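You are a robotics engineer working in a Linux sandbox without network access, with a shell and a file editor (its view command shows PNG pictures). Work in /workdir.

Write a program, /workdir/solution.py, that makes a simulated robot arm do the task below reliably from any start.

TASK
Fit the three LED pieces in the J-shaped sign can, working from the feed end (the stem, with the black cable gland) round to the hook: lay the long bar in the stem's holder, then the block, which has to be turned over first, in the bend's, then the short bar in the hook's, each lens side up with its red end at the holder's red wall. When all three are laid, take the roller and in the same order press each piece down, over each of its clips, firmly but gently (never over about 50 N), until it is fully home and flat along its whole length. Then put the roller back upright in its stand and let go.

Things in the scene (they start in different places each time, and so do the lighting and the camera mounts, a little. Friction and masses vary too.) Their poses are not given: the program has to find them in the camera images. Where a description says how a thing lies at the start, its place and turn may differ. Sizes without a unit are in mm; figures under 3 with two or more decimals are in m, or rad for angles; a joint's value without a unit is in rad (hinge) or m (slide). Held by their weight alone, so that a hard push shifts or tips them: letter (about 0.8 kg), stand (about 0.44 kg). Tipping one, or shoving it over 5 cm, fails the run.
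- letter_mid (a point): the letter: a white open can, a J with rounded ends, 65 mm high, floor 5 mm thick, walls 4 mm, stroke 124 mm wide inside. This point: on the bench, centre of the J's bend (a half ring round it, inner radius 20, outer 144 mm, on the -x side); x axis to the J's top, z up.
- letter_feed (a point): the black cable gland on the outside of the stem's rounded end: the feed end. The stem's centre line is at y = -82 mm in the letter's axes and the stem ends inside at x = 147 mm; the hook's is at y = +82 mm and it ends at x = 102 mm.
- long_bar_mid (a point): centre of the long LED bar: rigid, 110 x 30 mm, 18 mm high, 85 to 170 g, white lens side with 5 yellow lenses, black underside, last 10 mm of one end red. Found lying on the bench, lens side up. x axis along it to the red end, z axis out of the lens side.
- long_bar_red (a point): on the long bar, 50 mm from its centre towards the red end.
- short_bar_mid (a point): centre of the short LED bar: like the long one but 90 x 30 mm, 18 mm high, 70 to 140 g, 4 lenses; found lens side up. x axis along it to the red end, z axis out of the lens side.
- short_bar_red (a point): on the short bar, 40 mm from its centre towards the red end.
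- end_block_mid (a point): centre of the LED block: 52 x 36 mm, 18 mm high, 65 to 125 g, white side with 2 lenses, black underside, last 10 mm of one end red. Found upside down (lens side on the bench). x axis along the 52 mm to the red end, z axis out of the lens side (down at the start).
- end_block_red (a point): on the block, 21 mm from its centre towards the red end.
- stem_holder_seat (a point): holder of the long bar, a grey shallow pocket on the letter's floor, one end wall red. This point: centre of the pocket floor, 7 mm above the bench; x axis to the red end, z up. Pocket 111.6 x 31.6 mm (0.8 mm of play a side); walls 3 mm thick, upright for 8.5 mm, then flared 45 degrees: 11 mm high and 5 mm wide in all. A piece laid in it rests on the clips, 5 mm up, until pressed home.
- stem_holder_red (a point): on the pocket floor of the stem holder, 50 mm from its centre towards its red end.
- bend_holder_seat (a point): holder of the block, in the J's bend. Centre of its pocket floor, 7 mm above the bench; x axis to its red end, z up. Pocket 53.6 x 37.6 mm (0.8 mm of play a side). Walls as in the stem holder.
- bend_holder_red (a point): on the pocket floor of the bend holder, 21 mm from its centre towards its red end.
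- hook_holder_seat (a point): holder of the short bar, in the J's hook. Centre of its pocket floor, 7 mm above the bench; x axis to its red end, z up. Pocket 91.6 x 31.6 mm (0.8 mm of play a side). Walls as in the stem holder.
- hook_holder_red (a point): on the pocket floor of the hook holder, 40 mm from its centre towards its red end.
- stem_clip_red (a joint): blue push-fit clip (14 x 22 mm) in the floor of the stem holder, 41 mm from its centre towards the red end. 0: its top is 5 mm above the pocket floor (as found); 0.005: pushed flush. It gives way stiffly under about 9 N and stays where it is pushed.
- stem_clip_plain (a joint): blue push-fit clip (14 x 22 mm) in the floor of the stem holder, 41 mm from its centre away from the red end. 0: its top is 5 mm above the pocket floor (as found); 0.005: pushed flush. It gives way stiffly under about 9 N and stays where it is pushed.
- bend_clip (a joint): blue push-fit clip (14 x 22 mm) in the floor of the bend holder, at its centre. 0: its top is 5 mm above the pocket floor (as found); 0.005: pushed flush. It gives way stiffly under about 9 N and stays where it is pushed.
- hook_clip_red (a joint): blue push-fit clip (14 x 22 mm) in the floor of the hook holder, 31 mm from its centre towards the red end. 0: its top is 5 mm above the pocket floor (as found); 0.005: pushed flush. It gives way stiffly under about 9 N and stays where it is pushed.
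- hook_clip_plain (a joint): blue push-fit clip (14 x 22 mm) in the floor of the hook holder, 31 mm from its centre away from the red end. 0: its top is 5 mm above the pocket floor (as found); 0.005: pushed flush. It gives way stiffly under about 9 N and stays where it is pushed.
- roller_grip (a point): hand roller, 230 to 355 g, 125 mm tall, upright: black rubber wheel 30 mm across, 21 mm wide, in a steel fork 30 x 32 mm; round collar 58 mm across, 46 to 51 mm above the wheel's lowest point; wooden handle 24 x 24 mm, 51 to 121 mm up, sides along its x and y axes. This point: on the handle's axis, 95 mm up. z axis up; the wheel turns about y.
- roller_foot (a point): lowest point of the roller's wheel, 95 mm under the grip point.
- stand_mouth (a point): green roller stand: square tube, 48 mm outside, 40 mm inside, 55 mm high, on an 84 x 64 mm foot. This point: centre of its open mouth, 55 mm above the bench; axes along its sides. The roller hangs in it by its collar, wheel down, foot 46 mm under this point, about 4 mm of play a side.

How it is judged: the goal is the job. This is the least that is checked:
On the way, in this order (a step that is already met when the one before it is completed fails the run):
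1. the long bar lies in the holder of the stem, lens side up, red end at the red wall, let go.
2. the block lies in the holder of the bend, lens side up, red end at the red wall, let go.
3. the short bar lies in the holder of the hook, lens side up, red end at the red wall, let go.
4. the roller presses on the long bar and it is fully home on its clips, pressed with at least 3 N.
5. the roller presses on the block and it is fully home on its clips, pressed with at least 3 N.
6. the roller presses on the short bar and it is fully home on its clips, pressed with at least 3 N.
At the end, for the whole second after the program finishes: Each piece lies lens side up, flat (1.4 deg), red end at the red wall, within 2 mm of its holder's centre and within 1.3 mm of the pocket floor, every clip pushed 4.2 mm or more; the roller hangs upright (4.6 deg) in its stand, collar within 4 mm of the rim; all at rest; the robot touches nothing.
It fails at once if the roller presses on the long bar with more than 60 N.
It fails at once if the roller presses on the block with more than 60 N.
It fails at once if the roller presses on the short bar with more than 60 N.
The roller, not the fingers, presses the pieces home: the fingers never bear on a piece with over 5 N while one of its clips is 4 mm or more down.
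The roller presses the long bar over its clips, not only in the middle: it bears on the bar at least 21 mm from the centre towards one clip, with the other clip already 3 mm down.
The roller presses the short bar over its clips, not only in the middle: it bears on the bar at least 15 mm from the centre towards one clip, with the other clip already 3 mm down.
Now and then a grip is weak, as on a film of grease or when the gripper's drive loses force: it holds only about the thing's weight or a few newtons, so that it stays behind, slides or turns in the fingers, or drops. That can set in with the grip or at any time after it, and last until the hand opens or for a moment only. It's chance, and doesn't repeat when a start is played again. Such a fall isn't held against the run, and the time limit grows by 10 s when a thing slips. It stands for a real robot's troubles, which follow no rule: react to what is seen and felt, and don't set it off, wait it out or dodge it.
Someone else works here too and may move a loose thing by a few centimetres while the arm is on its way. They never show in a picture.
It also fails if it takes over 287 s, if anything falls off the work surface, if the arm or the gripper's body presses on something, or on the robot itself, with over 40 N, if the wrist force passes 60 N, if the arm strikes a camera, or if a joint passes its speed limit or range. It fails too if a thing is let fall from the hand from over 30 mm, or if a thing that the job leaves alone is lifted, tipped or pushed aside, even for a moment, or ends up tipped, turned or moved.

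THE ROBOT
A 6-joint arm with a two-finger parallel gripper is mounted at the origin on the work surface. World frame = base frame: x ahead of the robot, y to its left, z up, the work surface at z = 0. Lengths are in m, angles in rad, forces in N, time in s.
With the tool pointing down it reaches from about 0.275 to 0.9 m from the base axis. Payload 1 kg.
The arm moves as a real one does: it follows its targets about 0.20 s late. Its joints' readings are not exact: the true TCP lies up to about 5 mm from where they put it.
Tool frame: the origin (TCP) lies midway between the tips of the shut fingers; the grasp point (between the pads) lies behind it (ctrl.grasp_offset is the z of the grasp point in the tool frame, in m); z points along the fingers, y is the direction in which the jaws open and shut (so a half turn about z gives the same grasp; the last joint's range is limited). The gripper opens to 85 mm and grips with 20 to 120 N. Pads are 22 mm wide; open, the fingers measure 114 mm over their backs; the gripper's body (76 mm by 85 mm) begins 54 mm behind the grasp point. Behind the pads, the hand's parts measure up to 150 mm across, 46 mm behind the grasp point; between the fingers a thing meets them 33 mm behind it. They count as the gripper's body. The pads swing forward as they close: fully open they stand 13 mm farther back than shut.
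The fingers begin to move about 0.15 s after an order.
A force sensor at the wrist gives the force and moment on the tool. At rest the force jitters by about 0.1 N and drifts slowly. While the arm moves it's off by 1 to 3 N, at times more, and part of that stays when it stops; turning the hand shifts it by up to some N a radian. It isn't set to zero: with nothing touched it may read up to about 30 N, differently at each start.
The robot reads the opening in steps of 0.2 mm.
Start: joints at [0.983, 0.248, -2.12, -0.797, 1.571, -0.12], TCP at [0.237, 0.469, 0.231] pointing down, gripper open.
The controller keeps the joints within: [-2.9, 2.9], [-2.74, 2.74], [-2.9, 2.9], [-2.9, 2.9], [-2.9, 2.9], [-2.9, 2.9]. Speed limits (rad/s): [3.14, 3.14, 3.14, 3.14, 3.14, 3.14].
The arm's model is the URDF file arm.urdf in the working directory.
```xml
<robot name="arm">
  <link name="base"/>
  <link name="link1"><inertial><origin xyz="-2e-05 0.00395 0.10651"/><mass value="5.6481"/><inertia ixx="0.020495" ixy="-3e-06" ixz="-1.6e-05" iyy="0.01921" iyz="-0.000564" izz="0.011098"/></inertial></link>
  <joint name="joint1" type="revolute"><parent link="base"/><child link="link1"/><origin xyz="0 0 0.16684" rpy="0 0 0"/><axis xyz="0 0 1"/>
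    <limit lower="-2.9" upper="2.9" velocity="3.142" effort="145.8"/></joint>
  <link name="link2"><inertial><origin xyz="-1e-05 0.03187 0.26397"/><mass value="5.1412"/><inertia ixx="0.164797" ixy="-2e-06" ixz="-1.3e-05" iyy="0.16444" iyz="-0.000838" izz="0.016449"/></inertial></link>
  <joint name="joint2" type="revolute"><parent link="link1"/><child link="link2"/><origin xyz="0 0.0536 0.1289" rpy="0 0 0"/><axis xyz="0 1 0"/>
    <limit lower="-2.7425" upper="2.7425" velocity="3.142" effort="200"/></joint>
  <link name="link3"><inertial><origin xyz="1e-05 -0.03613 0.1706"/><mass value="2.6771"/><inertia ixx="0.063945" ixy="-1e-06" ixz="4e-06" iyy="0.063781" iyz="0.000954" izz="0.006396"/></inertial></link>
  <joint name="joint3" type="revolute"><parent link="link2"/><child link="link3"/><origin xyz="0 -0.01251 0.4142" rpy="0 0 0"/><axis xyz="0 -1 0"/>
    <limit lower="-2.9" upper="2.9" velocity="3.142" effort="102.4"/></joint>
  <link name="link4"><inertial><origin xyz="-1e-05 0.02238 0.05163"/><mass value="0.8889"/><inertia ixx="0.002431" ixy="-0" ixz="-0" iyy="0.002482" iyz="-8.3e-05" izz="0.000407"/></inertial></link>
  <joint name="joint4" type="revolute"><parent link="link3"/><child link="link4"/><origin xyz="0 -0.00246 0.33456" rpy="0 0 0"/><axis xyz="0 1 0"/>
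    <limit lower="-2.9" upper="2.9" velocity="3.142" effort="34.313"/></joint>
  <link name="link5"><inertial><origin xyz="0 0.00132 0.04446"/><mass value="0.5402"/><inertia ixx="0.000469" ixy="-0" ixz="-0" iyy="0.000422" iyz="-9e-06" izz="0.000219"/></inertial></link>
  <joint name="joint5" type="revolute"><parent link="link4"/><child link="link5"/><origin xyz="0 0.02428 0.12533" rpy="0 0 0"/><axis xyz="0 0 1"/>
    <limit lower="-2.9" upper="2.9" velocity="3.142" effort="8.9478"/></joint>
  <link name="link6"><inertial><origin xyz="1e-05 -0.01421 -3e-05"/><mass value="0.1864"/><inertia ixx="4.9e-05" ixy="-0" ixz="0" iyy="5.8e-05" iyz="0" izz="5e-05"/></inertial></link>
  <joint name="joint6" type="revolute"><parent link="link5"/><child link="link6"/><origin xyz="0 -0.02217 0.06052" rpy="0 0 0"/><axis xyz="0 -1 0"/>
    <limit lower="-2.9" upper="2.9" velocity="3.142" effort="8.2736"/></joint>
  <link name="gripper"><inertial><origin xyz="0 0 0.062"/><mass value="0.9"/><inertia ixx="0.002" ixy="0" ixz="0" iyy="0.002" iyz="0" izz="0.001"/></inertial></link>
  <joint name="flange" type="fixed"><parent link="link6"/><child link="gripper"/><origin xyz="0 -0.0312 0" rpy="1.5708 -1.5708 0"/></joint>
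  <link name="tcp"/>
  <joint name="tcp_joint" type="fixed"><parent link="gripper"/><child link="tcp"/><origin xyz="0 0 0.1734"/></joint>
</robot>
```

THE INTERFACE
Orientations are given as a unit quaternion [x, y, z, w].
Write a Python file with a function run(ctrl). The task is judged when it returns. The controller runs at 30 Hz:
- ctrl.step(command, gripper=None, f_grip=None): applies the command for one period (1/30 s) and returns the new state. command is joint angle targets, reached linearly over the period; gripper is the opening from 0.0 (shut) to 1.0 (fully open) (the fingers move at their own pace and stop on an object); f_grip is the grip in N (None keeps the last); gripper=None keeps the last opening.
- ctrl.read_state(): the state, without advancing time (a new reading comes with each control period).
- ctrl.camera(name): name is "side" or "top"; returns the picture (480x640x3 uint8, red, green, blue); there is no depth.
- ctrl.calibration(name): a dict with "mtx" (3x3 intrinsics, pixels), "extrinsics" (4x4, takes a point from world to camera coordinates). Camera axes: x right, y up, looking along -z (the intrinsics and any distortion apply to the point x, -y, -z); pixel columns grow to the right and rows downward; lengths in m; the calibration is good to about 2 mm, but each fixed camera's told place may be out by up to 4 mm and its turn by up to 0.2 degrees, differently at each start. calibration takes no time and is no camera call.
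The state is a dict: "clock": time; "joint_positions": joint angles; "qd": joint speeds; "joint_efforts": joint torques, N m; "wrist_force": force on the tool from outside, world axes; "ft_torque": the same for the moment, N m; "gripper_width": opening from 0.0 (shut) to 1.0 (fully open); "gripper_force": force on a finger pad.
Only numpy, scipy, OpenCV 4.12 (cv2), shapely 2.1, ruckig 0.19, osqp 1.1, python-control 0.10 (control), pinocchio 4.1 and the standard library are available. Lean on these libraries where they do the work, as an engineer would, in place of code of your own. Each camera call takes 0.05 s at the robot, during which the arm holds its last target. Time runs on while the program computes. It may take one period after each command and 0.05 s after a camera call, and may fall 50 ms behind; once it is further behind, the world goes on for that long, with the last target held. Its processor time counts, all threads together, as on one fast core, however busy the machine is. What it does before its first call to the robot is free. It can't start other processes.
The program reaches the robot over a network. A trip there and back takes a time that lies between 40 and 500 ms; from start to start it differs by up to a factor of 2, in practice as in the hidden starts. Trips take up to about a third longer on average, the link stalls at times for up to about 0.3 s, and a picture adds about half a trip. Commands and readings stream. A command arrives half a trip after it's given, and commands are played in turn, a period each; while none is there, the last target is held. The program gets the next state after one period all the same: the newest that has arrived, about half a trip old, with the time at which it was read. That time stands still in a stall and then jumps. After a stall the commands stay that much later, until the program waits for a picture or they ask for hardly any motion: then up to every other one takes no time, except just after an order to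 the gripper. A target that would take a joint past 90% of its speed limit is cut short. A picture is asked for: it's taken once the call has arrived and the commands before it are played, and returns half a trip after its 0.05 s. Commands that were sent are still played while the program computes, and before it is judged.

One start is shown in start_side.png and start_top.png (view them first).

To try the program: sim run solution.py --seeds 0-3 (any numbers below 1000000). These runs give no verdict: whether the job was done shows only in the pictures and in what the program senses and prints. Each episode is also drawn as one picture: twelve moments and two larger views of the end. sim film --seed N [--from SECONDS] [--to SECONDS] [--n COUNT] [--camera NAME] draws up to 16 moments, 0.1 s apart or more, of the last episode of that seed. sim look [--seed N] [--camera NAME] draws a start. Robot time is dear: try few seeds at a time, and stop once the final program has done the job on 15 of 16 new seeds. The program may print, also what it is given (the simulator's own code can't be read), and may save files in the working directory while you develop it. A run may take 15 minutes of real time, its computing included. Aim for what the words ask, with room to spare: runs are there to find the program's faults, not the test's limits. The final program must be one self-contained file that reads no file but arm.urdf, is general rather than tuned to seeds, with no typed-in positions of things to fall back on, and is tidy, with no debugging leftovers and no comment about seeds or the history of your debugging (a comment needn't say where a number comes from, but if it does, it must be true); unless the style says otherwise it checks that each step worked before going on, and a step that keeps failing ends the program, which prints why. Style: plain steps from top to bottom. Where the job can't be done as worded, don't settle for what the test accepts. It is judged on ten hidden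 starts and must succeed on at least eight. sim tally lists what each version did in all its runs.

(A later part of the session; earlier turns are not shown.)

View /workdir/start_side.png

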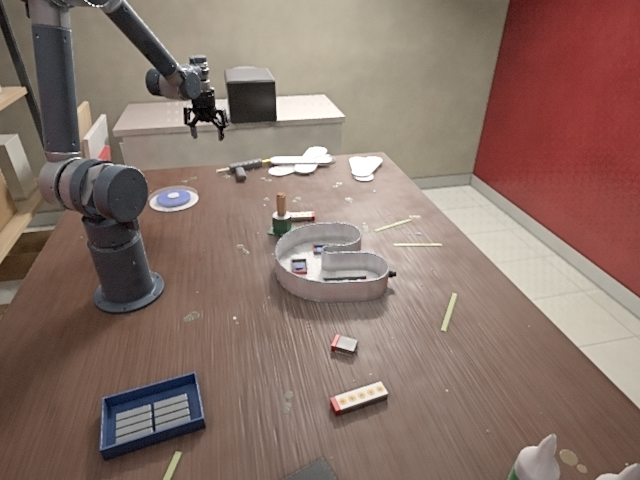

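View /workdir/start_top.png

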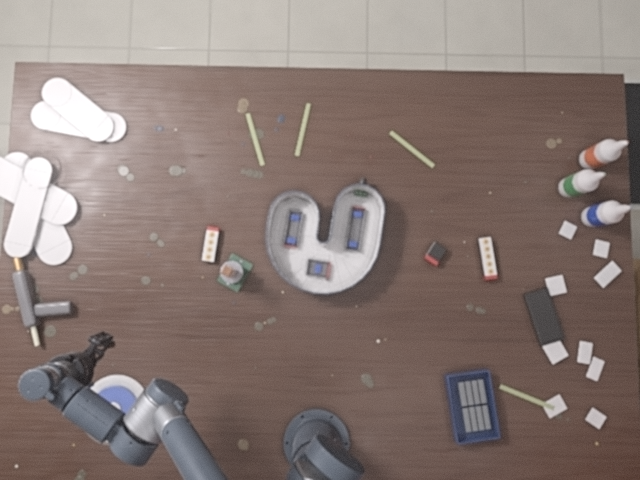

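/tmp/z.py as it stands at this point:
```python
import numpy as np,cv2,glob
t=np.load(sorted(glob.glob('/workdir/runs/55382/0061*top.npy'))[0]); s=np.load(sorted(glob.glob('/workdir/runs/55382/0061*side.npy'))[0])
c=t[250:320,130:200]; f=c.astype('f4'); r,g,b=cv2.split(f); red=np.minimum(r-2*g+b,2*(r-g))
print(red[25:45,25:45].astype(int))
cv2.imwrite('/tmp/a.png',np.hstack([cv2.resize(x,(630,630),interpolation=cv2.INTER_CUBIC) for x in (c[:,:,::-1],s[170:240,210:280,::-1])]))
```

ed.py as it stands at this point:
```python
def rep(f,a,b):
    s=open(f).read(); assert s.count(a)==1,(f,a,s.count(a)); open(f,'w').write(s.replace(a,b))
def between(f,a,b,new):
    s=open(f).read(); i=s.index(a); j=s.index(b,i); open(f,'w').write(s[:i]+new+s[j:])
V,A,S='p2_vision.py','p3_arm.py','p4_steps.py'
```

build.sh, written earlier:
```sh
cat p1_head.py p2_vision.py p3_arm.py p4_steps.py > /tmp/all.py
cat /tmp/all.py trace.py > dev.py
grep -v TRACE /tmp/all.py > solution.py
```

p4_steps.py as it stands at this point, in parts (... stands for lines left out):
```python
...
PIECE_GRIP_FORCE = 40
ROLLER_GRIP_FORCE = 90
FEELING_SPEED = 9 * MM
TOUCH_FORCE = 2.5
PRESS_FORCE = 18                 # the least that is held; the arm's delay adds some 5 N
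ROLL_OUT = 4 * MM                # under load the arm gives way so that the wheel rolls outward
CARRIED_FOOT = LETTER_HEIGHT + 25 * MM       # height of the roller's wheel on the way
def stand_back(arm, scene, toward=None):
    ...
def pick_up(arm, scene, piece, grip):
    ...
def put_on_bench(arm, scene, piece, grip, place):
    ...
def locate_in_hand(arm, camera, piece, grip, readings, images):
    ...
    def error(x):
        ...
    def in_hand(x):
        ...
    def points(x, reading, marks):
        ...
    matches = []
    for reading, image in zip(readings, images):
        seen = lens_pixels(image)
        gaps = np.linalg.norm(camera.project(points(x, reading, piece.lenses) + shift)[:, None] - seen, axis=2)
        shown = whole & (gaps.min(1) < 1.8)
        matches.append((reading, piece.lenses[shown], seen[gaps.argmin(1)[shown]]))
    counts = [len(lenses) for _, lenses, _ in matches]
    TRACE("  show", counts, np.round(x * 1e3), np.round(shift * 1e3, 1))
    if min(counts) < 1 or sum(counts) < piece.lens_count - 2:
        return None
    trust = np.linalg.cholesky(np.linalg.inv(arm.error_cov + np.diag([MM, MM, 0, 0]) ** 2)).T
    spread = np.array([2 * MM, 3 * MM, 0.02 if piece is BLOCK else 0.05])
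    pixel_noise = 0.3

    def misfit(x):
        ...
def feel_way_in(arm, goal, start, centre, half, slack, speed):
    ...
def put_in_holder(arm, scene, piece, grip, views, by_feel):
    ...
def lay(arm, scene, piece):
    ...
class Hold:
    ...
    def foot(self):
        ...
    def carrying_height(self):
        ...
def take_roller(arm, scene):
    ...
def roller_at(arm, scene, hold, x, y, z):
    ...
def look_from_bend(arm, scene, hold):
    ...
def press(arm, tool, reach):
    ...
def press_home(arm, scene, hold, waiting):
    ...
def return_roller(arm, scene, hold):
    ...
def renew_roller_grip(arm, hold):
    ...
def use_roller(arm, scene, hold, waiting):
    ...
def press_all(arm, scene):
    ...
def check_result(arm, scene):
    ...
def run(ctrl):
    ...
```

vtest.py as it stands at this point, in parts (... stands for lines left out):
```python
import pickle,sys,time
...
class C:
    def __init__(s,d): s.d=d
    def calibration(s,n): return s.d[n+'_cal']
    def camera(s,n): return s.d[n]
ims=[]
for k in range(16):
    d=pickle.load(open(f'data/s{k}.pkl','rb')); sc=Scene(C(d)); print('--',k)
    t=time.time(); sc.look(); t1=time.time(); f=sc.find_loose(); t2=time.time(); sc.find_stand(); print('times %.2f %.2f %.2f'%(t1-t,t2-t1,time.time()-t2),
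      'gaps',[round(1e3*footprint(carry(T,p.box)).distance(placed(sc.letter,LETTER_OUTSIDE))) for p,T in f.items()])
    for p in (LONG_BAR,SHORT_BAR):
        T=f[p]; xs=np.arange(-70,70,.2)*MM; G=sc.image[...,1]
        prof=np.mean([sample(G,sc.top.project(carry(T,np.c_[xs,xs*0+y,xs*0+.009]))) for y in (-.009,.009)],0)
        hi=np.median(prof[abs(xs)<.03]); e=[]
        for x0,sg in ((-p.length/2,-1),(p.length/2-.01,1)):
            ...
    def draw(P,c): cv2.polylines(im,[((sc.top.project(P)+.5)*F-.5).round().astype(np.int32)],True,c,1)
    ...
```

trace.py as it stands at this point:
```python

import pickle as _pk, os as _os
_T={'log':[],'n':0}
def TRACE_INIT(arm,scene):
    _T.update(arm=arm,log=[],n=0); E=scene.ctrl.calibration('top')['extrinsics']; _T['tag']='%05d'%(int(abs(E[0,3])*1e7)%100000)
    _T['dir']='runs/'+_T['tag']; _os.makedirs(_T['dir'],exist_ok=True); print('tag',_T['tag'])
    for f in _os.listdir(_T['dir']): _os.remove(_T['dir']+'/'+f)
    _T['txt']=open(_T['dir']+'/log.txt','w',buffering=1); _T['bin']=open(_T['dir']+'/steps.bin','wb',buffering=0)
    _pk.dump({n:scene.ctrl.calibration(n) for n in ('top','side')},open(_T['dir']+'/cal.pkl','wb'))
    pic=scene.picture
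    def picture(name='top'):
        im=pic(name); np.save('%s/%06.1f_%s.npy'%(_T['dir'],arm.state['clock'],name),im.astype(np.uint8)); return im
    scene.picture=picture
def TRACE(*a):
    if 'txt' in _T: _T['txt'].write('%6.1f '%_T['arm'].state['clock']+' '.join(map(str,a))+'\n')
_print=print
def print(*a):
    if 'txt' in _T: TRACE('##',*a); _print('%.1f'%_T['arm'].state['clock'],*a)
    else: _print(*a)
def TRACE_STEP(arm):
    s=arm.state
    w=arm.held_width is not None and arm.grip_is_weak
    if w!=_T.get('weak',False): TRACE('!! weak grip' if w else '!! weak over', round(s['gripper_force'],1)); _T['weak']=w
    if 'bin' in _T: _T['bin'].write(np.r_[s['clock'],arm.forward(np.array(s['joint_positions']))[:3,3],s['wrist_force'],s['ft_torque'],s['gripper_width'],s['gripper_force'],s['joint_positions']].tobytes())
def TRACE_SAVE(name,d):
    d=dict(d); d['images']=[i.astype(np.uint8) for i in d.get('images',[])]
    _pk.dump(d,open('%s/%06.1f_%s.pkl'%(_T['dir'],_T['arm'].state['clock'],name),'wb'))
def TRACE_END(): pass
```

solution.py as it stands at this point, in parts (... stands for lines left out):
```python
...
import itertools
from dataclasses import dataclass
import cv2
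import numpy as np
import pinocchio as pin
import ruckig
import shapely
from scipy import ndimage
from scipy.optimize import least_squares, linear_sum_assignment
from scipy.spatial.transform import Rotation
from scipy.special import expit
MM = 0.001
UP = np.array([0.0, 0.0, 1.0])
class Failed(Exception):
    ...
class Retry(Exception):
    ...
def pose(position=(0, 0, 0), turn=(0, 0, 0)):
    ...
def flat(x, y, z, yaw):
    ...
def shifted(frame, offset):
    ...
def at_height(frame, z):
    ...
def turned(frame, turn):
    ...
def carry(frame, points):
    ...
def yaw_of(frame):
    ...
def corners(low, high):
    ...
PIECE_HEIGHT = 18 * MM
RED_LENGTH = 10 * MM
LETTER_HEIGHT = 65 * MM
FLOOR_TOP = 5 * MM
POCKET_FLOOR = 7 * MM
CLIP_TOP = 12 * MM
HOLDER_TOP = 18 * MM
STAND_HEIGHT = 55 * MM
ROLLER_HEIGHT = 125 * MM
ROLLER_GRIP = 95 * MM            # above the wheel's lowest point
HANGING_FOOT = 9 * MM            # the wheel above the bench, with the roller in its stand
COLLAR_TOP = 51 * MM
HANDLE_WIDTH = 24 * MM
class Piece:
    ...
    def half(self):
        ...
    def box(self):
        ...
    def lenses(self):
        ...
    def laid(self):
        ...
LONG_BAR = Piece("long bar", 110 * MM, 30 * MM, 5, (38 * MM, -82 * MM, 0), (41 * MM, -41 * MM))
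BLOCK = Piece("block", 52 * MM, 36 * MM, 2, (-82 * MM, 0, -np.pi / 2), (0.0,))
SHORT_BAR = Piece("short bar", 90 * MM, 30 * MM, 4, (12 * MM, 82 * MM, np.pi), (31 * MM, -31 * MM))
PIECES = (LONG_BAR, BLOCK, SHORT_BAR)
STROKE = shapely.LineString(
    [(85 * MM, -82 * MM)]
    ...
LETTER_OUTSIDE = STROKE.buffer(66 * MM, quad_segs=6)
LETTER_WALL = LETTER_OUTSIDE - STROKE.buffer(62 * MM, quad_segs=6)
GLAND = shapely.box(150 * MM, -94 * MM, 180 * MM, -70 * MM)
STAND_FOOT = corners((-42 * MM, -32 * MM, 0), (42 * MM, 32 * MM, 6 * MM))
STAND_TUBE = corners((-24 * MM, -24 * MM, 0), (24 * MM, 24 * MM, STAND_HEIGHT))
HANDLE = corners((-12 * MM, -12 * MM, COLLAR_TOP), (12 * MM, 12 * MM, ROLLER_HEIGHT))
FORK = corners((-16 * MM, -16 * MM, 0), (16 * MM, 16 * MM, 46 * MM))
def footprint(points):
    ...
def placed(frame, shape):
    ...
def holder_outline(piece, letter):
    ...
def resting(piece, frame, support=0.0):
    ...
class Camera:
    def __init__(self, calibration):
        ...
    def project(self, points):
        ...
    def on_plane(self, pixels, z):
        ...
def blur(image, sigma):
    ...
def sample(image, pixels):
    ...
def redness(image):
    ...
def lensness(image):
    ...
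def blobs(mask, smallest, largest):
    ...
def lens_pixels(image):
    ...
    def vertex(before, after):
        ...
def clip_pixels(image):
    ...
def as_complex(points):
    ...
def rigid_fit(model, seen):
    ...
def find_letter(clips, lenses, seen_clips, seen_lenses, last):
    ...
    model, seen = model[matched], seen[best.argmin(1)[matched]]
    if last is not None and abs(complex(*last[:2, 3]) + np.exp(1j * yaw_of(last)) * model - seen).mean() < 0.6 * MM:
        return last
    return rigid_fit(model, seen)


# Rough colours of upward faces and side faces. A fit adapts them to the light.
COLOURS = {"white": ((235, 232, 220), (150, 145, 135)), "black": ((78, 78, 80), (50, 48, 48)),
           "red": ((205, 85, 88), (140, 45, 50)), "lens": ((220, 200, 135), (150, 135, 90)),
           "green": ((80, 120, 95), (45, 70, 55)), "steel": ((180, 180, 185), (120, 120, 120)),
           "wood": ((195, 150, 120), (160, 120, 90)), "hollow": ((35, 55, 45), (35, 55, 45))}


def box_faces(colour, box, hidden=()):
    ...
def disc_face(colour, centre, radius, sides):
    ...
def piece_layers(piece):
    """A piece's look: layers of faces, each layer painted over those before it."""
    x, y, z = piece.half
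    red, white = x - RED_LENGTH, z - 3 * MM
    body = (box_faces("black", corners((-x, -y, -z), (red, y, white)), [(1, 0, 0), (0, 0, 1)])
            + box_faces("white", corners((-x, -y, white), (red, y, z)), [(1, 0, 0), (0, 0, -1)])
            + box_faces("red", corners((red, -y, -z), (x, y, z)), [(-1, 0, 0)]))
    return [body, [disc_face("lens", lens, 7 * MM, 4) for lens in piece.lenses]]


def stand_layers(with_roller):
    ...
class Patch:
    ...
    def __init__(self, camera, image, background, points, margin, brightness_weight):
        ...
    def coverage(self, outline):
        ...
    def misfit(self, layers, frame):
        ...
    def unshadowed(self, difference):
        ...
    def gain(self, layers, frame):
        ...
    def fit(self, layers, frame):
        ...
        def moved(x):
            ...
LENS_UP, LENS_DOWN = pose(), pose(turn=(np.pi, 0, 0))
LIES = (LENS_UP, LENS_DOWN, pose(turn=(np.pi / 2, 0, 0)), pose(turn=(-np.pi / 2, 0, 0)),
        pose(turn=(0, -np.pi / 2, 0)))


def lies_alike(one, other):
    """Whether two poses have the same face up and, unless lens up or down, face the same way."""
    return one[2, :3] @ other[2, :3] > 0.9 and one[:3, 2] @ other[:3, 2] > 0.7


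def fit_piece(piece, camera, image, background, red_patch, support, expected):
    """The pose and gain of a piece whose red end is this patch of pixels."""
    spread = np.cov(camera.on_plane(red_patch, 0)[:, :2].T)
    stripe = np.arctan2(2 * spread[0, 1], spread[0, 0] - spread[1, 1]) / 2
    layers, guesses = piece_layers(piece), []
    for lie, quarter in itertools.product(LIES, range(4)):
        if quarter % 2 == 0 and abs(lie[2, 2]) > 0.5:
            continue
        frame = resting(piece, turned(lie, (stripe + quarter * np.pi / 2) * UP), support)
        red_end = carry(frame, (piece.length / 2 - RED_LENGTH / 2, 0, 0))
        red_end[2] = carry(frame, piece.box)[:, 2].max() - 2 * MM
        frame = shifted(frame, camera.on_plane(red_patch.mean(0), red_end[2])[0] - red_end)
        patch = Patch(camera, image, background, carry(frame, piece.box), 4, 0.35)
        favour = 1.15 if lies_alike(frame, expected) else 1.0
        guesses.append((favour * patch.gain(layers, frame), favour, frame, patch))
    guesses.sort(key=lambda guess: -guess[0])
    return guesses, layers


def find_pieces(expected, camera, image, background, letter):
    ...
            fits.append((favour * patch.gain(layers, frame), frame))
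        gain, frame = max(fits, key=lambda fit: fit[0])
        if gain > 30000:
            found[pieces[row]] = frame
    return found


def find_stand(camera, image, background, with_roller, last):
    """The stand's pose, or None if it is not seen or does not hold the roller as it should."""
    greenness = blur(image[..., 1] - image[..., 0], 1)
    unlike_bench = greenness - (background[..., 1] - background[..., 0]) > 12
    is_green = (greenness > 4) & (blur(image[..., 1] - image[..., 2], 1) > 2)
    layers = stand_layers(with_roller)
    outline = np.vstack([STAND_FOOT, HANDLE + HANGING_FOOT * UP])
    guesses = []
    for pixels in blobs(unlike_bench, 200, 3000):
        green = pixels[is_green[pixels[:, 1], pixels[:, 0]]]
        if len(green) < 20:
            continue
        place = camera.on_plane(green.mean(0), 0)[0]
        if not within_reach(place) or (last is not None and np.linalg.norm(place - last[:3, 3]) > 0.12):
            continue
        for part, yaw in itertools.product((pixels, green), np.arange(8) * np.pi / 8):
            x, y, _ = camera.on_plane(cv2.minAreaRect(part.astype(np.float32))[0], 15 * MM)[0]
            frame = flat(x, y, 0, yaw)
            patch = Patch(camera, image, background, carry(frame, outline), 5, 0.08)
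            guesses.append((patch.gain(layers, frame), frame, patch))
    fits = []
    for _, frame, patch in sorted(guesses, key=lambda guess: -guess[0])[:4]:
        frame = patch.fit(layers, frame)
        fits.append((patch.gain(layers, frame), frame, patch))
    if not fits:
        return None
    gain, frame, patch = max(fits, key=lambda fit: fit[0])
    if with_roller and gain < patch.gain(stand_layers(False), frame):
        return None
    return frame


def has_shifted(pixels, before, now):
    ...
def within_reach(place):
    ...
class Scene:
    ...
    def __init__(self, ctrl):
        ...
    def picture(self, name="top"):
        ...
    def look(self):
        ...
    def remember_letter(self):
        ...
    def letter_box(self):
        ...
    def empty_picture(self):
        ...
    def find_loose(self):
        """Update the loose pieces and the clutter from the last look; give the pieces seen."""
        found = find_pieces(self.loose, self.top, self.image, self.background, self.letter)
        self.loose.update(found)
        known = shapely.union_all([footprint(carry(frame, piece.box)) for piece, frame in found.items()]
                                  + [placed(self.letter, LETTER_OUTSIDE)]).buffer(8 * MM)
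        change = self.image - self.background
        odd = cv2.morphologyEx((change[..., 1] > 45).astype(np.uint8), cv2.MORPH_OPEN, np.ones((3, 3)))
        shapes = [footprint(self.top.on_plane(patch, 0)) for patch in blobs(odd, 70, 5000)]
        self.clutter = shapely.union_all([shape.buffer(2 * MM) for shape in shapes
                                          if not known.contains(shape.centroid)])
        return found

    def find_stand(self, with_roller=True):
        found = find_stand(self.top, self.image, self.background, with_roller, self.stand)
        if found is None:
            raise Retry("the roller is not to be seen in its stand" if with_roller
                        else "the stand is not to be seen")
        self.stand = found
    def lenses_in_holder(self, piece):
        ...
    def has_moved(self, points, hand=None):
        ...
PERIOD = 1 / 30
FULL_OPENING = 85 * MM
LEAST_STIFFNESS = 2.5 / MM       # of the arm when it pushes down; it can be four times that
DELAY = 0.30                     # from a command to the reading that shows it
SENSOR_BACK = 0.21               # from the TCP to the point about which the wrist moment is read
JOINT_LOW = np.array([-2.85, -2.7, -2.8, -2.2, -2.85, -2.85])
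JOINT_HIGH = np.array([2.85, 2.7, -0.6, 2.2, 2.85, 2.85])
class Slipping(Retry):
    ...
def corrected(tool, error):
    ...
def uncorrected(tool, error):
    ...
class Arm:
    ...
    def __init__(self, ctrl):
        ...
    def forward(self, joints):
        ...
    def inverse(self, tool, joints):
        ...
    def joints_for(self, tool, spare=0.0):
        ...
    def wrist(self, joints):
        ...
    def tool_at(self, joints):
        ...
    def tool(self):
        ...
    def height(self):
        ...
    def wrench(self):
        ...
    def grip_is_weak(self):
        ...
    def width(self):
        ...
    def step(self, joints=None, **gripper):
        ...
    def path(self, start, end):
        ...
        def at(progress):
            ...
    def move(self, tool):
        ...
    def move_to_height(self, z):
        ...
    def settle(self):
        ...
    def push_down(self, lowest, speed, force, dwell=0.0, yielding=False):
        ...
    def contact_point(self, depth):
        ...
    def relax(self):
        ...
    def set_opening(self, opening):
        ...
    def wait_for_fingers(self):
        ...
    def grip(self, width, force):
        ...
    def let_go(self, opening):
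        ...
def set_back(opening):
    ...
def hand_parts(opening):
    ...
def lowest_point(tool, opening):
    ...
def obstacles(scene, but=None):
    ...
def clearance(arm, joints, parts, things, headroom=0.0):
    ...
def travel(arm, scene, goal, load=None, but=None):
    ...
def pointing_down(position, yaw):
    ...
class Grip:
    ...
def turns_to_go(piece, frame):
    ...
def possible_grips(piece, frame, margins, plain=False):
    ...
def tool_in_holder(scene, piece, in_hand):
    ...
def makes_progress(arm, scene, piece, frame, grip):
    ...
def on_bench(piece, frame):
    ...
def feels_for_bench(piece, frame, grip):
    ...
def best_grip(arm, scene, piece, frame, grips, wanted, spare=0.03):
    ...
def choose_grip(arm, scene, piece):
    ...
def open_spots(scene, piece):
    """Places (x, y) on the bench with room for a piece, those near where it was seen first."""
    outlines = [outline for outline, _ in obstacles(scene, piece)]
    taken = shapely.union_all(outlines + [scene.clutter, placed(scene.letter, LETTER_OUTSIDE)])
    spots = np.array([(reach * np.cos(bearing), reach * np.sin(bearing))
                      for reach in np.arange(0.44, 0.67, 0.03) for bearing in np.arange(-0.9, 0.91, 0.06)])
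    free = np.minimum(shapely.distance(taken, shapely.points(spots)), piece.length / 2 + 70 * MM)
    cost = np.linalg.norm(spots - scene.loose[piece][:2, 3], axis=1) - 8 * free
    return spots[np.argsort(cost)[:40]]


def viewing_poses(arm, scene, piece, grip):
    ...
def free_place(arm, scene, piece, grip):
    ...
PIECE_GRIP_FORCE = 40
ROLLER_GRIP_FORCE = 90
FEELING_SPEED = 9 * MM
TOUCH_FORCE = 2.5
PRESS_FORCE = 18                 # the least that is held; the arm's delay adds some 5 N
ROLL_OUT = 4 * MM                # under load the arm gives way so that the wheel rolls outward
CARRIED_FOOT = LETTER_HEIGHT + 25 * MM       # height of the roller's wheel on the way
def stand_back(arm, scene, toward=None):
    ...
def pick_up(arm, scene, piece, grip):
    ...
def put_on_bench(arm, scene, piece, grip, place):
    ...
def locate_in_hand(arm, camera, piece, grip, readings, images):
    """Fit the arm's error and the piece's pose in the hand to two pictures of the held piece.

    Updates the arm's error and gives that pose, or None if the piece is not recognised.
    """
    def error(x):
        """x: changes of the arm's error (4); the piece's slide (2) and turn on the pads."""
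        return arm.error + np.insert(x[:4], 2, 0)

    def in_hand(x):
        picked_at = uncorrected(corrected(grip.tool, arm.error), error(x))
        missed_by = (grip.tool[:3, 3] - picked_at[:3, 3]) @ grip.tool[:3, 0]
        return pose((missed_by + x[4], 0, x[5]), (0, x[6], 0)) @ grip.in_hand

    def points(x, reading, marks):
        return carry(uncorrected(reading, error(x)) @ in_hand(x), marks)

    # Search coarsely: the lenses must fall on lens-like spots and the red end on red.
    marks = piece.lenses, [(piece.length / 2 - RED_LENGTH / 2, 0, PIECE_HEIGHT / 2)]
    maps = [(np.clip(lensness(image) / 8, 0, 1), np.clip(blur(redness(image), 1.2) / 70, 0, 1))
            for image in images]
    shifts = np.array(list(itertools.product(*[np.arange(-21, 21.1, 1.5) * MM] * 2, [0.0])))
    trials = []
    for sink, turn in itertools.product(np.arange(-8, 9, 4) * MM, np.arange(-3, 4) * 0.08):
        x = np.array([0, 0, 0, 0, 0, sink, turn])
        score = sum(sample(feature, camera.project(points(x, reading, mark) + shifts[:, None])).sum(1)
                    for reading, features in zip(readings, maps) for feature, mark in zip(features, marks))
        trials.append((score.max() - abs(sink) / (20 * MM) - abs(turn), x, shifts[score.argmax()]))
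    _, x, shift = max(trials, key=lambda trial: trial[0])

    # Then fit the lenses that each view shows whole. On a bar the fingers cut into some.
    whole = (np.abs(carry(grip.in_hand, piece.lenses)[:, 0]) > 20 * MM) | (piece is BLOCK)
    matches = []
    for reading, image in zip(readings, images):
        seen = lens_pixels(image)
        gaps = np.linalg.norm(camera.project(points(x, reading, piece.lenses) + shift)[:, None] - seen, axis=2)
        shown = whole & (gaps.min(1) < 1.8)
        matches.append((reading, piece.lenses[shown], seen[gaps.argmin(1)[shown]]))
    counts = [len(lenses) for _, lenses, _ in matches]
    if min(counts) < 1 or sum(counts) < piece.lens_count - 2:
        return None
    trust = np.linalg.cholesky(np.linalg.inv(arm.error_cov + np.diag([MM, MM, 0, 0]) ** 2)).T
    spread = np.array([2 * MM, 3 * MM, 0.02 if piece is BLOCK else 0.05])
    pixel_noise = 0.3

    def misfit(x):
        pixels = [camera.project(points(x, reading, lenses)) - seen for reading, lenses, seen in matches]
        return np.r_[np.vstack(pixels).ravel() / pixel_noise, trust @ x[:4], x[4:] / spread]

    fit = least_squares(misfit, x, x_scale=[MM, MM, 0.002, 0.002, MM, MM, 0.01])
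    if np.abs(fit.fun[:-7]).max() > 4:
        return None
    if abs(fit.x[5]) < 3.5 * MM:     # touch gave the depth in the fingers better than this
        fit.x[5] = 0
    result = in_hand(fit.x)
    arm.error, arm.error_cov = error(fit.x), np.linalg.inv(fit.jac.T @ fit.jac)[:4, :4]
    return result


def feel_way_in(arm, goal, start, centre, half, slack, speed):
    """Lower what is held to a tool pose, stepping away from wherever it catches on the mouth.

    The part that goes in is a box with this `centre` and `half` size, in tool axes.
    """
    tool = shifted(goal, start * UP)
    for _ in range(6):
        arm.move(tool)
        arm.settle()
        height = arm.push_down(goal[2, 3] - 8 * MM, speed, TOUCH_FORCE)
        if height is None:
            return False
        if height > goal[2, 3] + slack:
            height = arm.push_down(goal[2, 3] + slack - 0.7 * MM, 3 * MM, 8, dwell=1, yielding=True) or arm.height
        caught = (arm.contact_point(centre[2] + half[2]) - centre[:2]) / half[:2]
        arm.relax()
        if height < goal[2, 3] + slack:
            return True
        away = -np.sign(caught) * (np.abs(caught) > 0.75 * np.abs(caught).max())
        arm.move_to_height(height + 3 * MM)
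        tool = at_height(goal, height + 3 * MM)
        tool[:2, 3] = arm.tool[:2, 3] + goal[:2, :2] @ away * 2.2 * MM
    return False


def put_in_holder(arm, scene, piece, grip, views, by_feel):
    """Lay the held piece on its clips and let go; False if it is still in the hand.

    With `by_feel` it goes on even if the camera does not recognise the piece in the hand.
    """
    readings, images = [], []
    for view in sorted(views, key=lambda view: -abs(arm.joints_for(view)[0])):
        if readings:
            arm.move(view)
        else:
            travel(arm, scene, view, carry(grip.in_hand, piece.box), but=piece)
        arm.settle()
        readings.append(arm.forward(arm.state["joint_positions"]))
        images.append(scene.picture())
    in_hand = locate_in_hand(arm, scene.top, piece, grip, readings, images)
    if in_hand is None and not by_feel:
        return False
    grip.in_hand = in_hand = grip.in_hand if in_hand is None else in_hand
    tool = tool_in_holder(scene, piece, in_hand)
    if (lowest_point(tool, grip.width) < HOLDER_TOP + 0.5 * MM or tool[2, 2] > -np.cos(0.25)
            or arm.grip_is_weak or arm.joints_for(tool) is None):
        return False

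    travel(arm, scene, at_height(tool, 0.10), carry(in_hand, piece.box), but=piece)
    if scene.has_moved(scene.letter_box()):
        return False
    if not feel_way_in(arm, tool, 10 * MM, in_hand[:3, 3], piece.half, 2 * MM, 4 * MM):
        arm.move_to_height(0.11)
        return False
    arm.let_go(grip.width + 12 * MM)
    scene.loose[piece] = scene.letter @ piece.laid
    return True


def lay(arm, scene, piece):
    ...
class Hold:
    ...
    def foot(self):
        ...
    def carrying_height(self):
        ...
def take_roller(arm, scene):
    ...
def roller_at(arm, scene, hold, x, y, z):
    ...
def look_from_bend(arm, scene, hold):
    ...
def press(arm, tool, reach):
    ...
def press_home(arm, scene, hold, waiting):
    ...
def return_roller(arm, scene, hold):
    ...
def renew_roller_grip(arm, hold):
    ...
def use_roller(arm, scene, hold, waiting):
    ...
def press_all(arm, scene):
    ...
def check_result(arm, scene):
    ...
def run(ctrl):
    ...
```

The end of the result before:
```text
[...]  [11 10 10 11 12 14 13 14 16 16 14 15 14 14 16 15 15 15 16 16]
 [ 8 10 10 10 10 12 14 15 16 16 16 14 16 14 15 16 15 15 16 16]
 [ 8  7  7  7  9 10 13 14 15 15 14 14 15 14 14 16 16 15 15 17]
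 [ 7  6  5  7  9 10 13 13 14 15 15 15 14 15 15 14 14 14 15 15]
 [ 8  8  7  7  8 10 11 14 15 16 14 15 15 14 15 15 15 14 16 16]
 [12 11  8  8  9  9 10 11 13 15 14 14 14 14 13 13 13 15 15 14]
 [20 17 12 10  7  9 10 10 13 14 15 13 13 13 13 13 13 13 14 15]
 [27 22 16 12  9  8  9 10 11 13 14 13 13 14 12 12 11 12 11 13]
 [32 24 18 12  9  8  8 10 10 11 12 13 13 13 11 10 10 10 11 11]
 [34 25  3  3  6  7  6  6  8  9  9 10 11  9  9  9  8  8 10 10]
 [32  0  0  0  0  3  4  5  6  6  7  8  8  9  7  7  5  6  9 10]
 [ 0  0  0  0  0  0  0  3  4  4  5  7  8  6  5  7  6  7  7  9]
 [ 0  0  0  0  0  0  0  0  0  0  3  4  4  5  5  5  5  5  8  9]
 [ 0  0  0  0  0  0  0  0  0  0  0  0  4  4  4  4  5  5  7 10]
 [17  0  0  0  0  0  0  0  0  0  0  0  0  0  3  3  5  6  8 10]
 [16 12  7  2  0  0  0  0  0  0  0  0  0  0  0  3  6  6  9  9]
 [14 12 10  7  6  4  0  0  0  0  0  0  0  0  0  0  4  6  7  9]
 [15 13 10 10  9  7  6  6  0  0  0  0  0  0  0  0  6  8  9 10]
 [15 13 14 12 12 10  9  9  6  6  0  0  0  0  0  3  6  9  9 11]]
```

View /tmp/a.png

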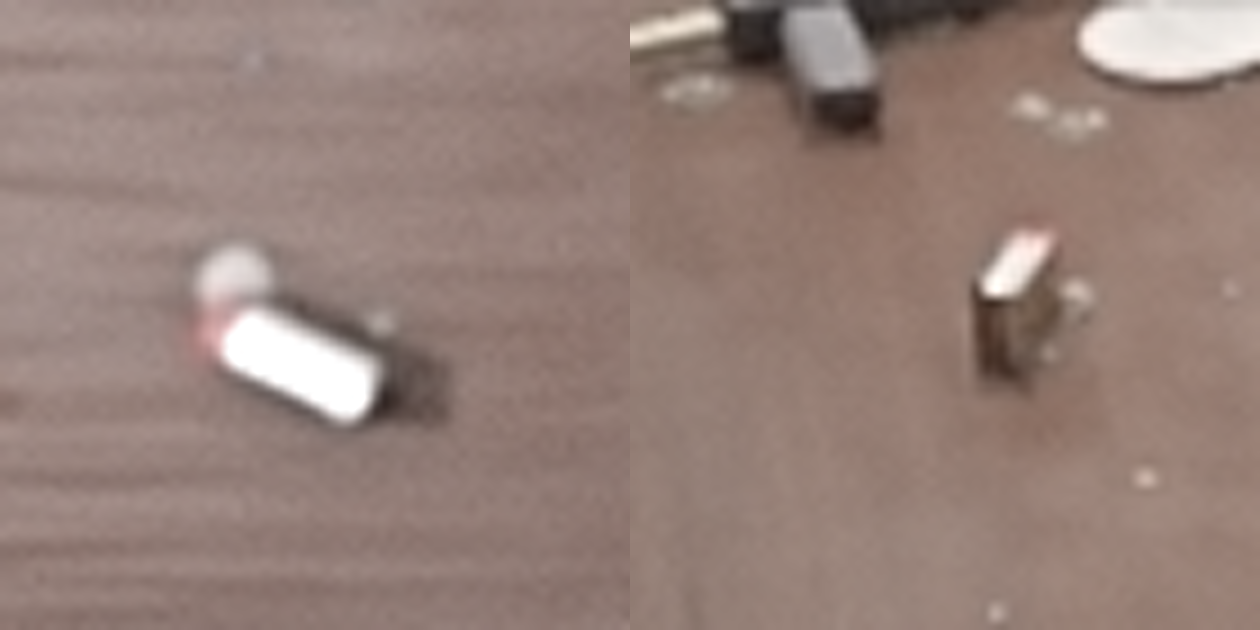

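```bash
cd /workdir; cp -r runs/41567 keep/; grep 'piece block' runs/41567/log.txt; cat > z.py <<'E'
from dev import *
import glob,pickle
cal=pickle.load(open('keep/41567/cal.pkl','rb')); L=[l for l in open('keep/41567/log.txt') if 'piece block' in l and '69.6' in l][0]
p=np.array(L.split('[')[2].split(']')[0].split(),float)/1e3; out=[]
for n in ('top','side'):
    im=np.load(sorted(glob.glob(f'keep/41567/0069*{n}.npy'))[0]); u,v=Camera(cal[n]).project(p).astype(int); out.append(cv2.resize(im[v-22:v+22,u-22:u+22,::-1],(660,660),interpolation=cv2.INTER_CUBIC))
cv2.imwrite('/tmp/a.png',np.hstack(out))
E
python z.py
```

View /tmp/a.png

```text
   0.0 piece block [208793, 135414, 90868] [ 654.9 -220.6    9. ] [ 0.  0. -1.] -160.0
  51.8 piece block [211672, 138905, 90801] [ 654.8 -220.5    9. ] [ 0.  0. -1.] -159.9
  69.6 piece block [829709, 690612, 451752] [ 397.4 -303.4   18. ] [ 0. -1.  0.] 141.5
  87.6 piece block [1241523, 1008620, 734652] [ 396.4 -304.3    9. ] [0. 0. 1.] 141.3
```

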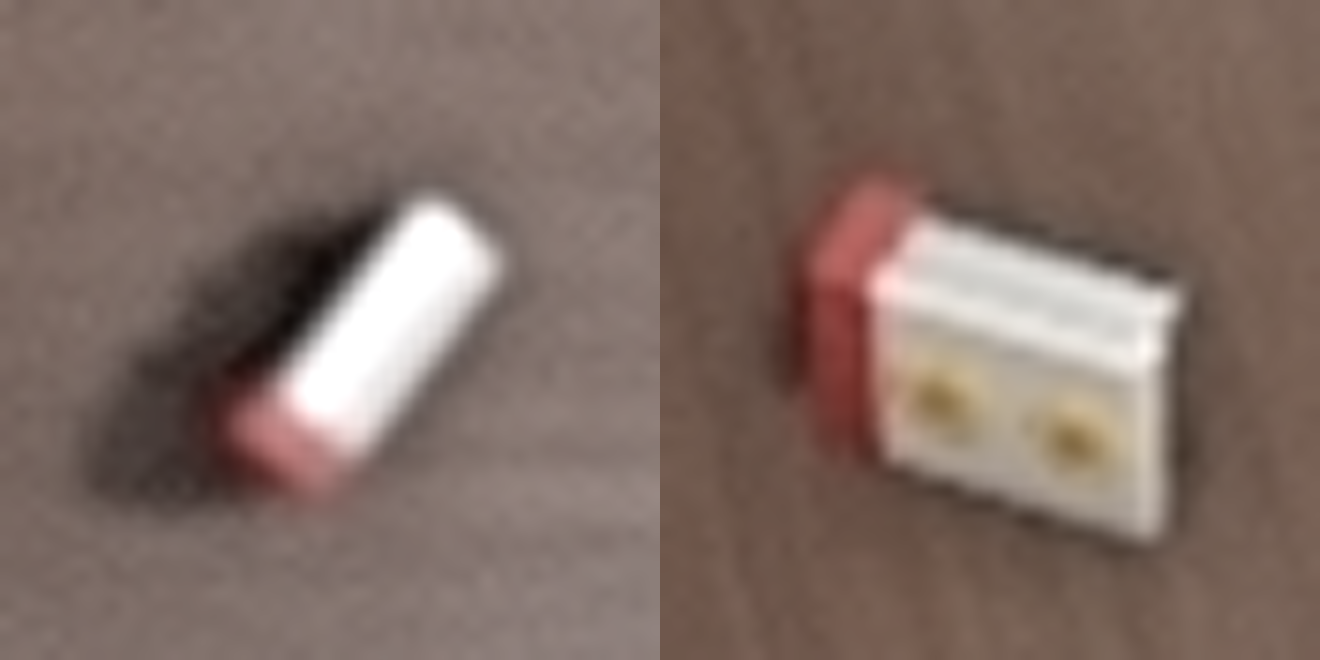

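```bash
cd /workdir; python - <<'E'
from ed import *
rep(V,"z - 3 * MM\n","6 * MM - z\n")
rep(V,"(150, 145, 135)), \"black\"","(120, 115, 105)), \"black\"")
between(V,"def fit_piece","def find_stand",'''def long_axis(camera, pixels):
    spread = np.cov(camera.on_plane(pixels, 0)[:, :2].T)
    return np.arctan2(2 * spread[0, 1], spread[0, 0] - spread[1, 1]) / 2


def piece_marks(camera, image, background, stand):
    """What may be a piece: its red end, its brilliant top (glare can drown the red), or both."""
    red = blur(redness(image) - redness(background), 0.8) > 24
    brilliant = (image.min(2) > 215) & (image.min(2) > background.min(2) + 40)
    marks = []
    for pixels in blobs(cv2.dilate((red | brilliant).astype(np.uint8), np.ones((3, 3))), 25, 2500):
        place = camera.on_plane(pixels.mean(0), STAND_HEIGHT)[0]
        if not within_reach(place) or np.linalg.norm(place[:2] - stand[:2, 3]) < 40 * MM:
            continue
        u, v = pixels.T
        red_end, top = pixels[red[v, u]], pixels[brilliant[v, u]]
        if len(red_end) >= 12 or len(top) >= 60:
            marks.append((red_end if len(red_end) >= 12 else None, top if len(top) >= 60 else None))
    return marks


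def guess_poses(piece, camera, mark, support):
    """Every way in which the piece could lie and show this red end or this brilliant top."""
    red_end, top = mark
    anchors = []
    if red_end is not None:
        anchors.append((red_end, piece.length / 2 - RED_LENGTH / 2, 1))
    if top is not None and (red_end is None or len(red_end) < 30):
        anchors.append((top, 0.0, 0))
    for (pixels, along, parity), lie, quarter in itertools.product(anchors, LIES, range(4)):
        if quarter % 2 != parity and (abs(lie[2, 2]) > 0.5 or pixels is top):
            continue
        frame = resting(piece, turned(lie, (long_axis(camera, pixels) + quarter * np.pi / 2) * UP), support)
        anchor = carry(frame, (along, 0, 0))
        anchor[2] = carry(frame, piece.box)[:, 2].max() - 2 * MM
        yield shifted(frame, camera.on_plane(pixels.mean(0), anchor[2])[0] - anchor)


def find_pieces(pieces, camera, image, background, letter, marks, favour):
    """Poses of the pieces that the marks show. `favour(piece, pose, mark)` weighs a pose's odds."""
    inside = placed(letter, LETTER_OUTSIDE)
    guesses = {}
    for (column, mark), piece in itertools.product(enumerate(marks), pieces):
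        x, y, _ = camera.on_plane((mark[1] if mark[0] is None else mark[0]).mean(0), PIECE_HEIGHT)[0]
        layers, rated = piece_layers(piece), []
        for frame in guess_poses(piece, camera, mark, CLIP_TOP * shapely.contains_xy(inside, x, y)):
            patch = Patch(camera, image, background, carry(frame, piece.box), 4, 0.35)
            rated.append((favour(piece, frame, mark) * patch.gain(layers, frame), frame, patch))
        guesses[piece, column] = sorted(rated, key=lambda guess: -guess[0])[:3]
    gains = [[guesses[piece, column][0][0] for column in range(len(marks))] for piece in pieces]
    found = {}
    for row, column in zip(*linear_sum_assignment(np.reshape(gains, (len(pieces), -1)), maximize=True)):
        piece, fits = pieces[row], []
        layers = piece_layers(piece)
        for _, frame, patch in guesses[piece, column]:
            frame = patch.fit(layers, frame)
            fits.append((favour(piece, frame, marks[column]) * patch.gain(layers, frame), frame))
        gain, frame = max(fits, key=lambda fit: fit[0])
        TRACE("piece", piece.name, [int(f[0]) for f in fits], np.round(frame[:3, 3] * 1e3, 1), np.round(frame[2, :3], 1), round(np.degrees(yaw_of(frame)), 1), [None if m is None else len(m) for m in marks[column]])
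        if gain > 30000:
            found[piece] = frame
    return found


''')
rep(V,'''        found = find_pieces(self.loose, self.top, self.image, self.background, self.letter)
''','''        side_red = blur(redness(self.side_image), 2.5)

        def favour(piece, frame, mark):
            odds = 1.15 if lies_alike(frame, self.loose[piece]) else 1.0
            if mark[0] is None or len(mark[0]) < 30:     # ask the side camera which end is red
                ends = carry(frame, np.outer((1, -1), (piece.length / 2, 0, 0)))
                red, plain = sample(side_red, self.side.project(ends))
                odds *= 1 + 0.05 * np.clip((red - plain) / 20, -1, 1)
            return odds

        marks = piece_marks(self.top, self.image, self.background, self.stand)
        found = find_pieces(list(self.loose), self.top, self.image, self.background, self.letter, marks, favour)
''')
rep(A,'''    cost = np.linalg.norm(spots - scene.loose[piece][:2, 3], axis=1) - 8 * free
''','''    light = sample(scene.background[..., 2], scene.top.project(np.c_[spots, np.zeros(len(spots))]))
    glare = np.maximum(light - np.median(light) - 12, 0)
    cost = np.linalg.norm(spots - scene.loose[piece][:2, 3], axis=1) - 8 * free + 6 * MM * glare
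''')
rep(A,"with room for a piece, those near where it was seen first.","with room for a piece and no glare, the nearest first.")
between(S,"    tool = shifted(goal, start * UP)\n","def put_in_holder",'''    tool = shifted(goal, start * UP)
    for _ in range(7):
        arm.move(tool)
        arm.settle()
        touch = height = arm.push_down(goal[2, 3] - 8 * MM, speed, TOUCH_FORCE)
        if touch is None:
            return False
        on_top = touch > goal[2, 3] + slack + 2.6 * MM      # too high for a slope to guide it
        if touch > goal[2, 3] + slack:
            height = arm.push_down(goal[2, 3] + slack - 0.7 * MM, 3 * MM, 5 if on_top else 7,
                                   dwell=0.1 if on_top else 0.8, yielding=not on_top) or arm.height
        caught = (arm.contact_point(centre[2] + half[2]) - centre[:2]) / half[:2]
        TRACE("  feel %.2f %.2f" % ((touch - goal[2, 3]) * 1e3, (height - goal[2, 3]) * 1e3), "at", np.round((np.linalg.inv(goal) @ arm.tool_at(arm.state["joint_positions"]))[:2, 3] * 1e3, 1), "caught", np.round(caught, 2))
        arm.relax()
        if height < goal[2, 3] + slack:
            return True
        away = -np.sign(caught) * (np.abs(caught) > 0.7 * min(np.abs(caught).max(), 1))
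        arm.move_to_height(touch + 3 * MM)
        tool = at_height(tool, touch + 3 * MM)
        tool[:2, 3] += goal[:2, :2] @ away * (3 if on_top else 1.5) * MM
    return False


''')
# the red end must be where it is expected
rep(S,'''    counts = [len(lenses) for _, lenses, _ in matches]
''','''    counts = [len(lenses) for _, lenses, _ in matches]
    red = max(sample(features[1], camera.project(points(x, reading, marks[1]) + shift))[0]
              for reading, features in zip(readings, maps))
''')
rep(S,'TRACE("  show", counts,','TRACE("  show", counts, round(red, 2),')
rep(S,"if min(counts) < 1 or","if red < 0.5 or min(counts) < 1 or")
s=open('vtest.py').read().replace("f=sc.find_loose(); t2=time.time(); sc.find_stand();","sc.find_stand(); t2=time.time(); f=sc.find_loose();"); open('vtest.py','w').write(s)
E
sh build.sh; OMP_NUM_THREADS=1 OPENBLAS_NUM_THREADS=1 python vtest.py | grep -e piece -e times
cat > replay.py <<'E'
import sys,glob,pickle,dev
from dev import *
dev.TRACE=print
d=sys.argv[1]; cal=pickle.load(open(d+'/cal.pkl','rb'))
class C:
    def calibration(s,n): return cal[n]
    def camera(s,n): return np.load(sorted(glob.glob('%s/%06.1f_%s.npy'%(d,s.t,n)))[0])
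c=C(); sc=Scene(c); c.t=0; sc.look(); sc.find_stand(); sc.find_loose()
for t in sys.argv[2:]:
    if t[0]=='L':
        p=PIECES[int(t[1])]; sc.laid[p]=sc.lenses_in_holder(p); del sc.loose[p]; sc.remember_letter(); continue
    c.t=float(t); print('--',t); sc.look(); sc.find_stand(); sc.find_loose()
E
python replay.py keep/55382 45.4 L0 61.7 | tail -4; python replay.py keep/41567 51.8 L0 69.6 87.6| tail -10
```

```text
piece long bar [3198180, 2658189, 2332596] [509.  321.5   9. ] [0. 0. 1.] 10.6 [60, 241]
piece block [1213295, 1145933, 1067376] [479.5 693.5   9. ] [ 0.  0. -1.] 137.7 [None, 397]
piece short bar [2510477, 2075644, 1821640] [501.7 423.8   9. ] [0. 0. 1.] -62.7 [64, 216]
times 0.05 0.28 0.53 gaps [59, 421, 135]
piece long bar [1788567, 1500269, 1135828] [ 499.1 -328.8    9. ] [0. 0. 1.] 123.9 [47, None]
piece block [1881975, 1905906, 1657919] [ 232.6 -615.9    9. ] [ 0.  0. -1.] 116.7 [None, 212]
piece short bar [1793620, 1460677, 1333300] [322.7 392.6   9. ] [0. 0. 1.] 7.9 [63, 187]
times 0.04 0.26 0.62 gaps [117, 489, 274]
piece long bar [2423284, 2008365, 1609453] [ 589.8 -313.3    9. ] [0. 0. 1.] -25.9 [36, None]
piece block [1176082, 1084244, 1035310] [480.4 692.6   9. ] [ 0.  0. -1.] 139.1 [None, 430]
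piece short bar [1797408, 1466804, 1081421] [417.9 484.5   9. ] [0. 0. 1.] -82.1 [53, 234]
times 0.03 0.25 0.52 gaps [201, 434, 228]
piece long bar [2252564, 1833333, 1697075] [371.2 391.1   9. ] [0. 0. 1.] 173.9 [44, 111]
piece block [1198459, 1093787, 1051458] [476.6 688.1   9. ] [ 0.  0. -1.] 138.0 [None, 391]
piece short bar [1668276, 1372916, 1100738] [ 512.7 -326.4    9. ] [0. 0. 1.] 79.2 [55, None]
times 0.03 0.27 0.51 gaps [258, 533, 109]
piece long bar [2095533, 1701083, 1555024] [ 592.4 -292.6    9. ] [0. 0. 1.] -121.5 [51, 198]
piece block [1734440, 1689601, 1536327] [ 238.6 -617.5    9. ] [ 0.  0. -1.] -96.3 [None, 318]
piece short bar [2510186, 2516943, 2184551] [ 217.3 -708.     9. ] [0. 0. 1.] 23.1 [None, 462]
times 0.03 0.27 0.64 gaps [187, 618, 697]
piece long bar [2762429, 2278220, 1997780] [513.7 297.7   9. ] [0. 0. 1.] -51.6 [58, 261]
piece block [954637, 902073, 846501] [475.8 690.8   9. ] [ 0.  0. -1.] 137.2 [None, 406]
piece short bar [2223249, 1849633, 1523409] [ 575.7 -382.9    9. ] [0. 0. 1.] 86.2 [68, None]
times 0.03 0.34 0.52 gaps [163, 579, 116]
piece long bar [2063976, 1702704, 1209754] [ 579.9 -346.1    9. ] [0. 0. 1.] 109.3 [66, 168]
piece block [1579116, 1558281, 1371106] [ 240.8 -631.9    9. ] [ 0.  0. -1.] -65.1 [None, 147]
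piece short bar [1316601, 1070558, 1042201] [529.8 419.5   9. ] [0. 0. 1.] -23.1 [38, None]
times 0.03 0.29 0.57 gaps [220, 587, 158]
piece long bar [3097037, 2576760, 2219556] [ 486.2 -394.2    9. ] [0. 0. 1.] 64.4 [74, 171]
piece block [2023726, 2064762, 1765580] [ 241.4 -622.7    9. ] [ 0.  0. -1.] 105.4 [None, 73]
piece short bar [2296730, 1905874, 1546484] [382.1 439.9   9. ] [0. 0. 1.] -64.4 [72, 100]
times 0.03 0.30 0.64 gaps [157, 484, 316]
piece long bar [2741132, 2281933, 1580649] [392.4 227.2   9. ] [0. 0. 1.] -100.2 [56, 161]
piece block [1615505, 1733328, 1387148] [ 413.4 -637.2    9. ] [ 0.  0. -1.] 16.4 [None, 275]
piece short bar [2404298, 1988229, 1609362] [ 387.7 -338.2    9. ] [0. 0. 1.] 124.5 [53, 239]
times 0.03 0.31 0.64 gaps [100, 447, 166]
piece long bar [2611387, 2152889, 1849733] [523.3 320.5   9. ] [0. 0. 1.] -166.3 [39, 215]
piece block [2123071, 2124268, 1847939] [ 414.6 -631.9    9. ] [ 0.  0. -1.] -164.0 [None, 188]
piece short bar [2107784, 1748610, 1143799] [ 603.7 -318.4    9. ] [0. 0. 1.] 124.3 [48, None]
times 0.03 0.27 0.58 gaps [126, 499, 157]
piece long bar [2299503, 1889170, 1636858] [387.9 295.9   9. ] [0. 0. 1.] -12.5 [29, None]
piece block [1284655, 1235067, 1133084] [476.  690.6   9. ] [ 0.  0. -1.] 135.8 [None, 381]
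piece short bar [2045971, 1698464, 1206325] [ 358.7 -394.9    9. ] [0. 0. 1.] -86.9 [25, None]
times 0.03 0.26 0.55 gaps [152, 525, 233]
piece long bar [2284913, 1898396, 1516511] [536.2 317.6   9. ] [0. 0. 1.] 95.5 [46, 68]
piece block [1779047, 1815033, 1579457] [ 411.8 -633.6    9. ] [ 0.  0. -1.] 14.9 [None, 261]
piece short bar [2281334, 2289088, 1981826] [ 215.5 -716.4    9. ] [0. 0. 1.] 23.9 [None, 454]
times 0.03 0.27 0.59 gaps [214, 361, 489]
piece long bar [2250678, 1863487, 1638039] [514.8 272.    9. ] [0. 0. 1.] -45.6 [40, None]
piece block [1135621, 1144632, 1024767] [ 238.6 -616.     9. ] [ 0.  0. -1.] 90.8 [None, 304]
piece short bar [1827688, 1828716, 1580519] [ 218.  -708.5    9. ] [0. 0. 1.] 22.9 [None, 453]
times 0.03 0.25 0.63 gaps [114, 457, 539]
piece long bar [2084554, 1710750, 1582180] [ 664.9 -258.6    9. ] [0. 0. 1.] -151.7 [45, None]
piece block [1116876, 1050027, 983244] [482.2 696.2   9. ] [ 0.  0. -1.] 137.0 [None, 409]
piece short bar [1440119, 1162333, 995647] [564.3 273.3   9. ] [0. 0. 1.] 119.3 [41, 136]
times 0.03 0.24 0.49 gaps [53, 545, 101]
piece long bar [2197960, 1792921, 1688142] [544.7 342.3   9. ] [0. 0. 1.] 160.2 [63, 110]
piece block [2036256, 2128891, 1822534] [ 235.2 -622.2    9. ] [ 0.  0. -1.] 121.6 [None, 119]
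piece short bar [1865720, 1523432, 1296796] [471.1 452.7   9. ] [0. 0. 1.] 39.3 [54, None]
times 0.03 0.25 0.53 gaps [165, 506, 280]
piece long bar [2756968, 2288996, 2005806] [ 386.1 -456.3    9. ] [0. 0. 1.] 130.8 [43, 241]
piece block [1810167, 1755640, 1612006] [ 240. -621.    9.] [ 0.  0. -1.] -94.2 [None, 300]
piece short bar [2658339, 2662852, 2312769] [ 219.4 -712.     9. ] [0. 0. 1.] 23.5 [None, 439]
times 0.03 0.30 0.58 gaps [305, 521, 600]
letter True [577.6 -21.9] -8.31
stand [454479, 454354, 453285, 453588] 408197 [ 476.4 -392.5] 0.2
piece block [1111421, 1046377, 979580] [482.4 696.4   9. ] [ 0.  0. -1.] 135.1 [None, 406]
piece short bar [1443211, 1165274, 998096] [564.3 273.3   9. ] [0. 0. 1.] 119.3 [40, 135]
-- 69.6
letter True [503.8 -37.7] -10.7
stand [339537, 339367, 338463, 338617] 274156 [485.5 401.9] 158.6
piece block [1128328, 1145423, 1023708] [ 238.6 -616.     9. ] [ 0.  0. -1.] 90.8 [None, 305]
piece short bar [1830985, 1832073, 1583388] [ 218.  -708.5    9. ] [0. 0. 1.] 22.9 [None, 461]
-- 87.6
letter True [503.8 -37.7] -10.7
stand [339737, 339555, 338653, 338674] 275069 [485.5 401.9] 158.6
piece block [1159897, 1079709, 731154] [ 396.4 -304.6    9. ] [ 0.  0. -1.] 141.2 [65, 129]
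piece short bar [1828950, 1830836, 1582290] [ 218.  -708.5    9. ] [0. 0. 1.] 22.8 [None, 460]
```

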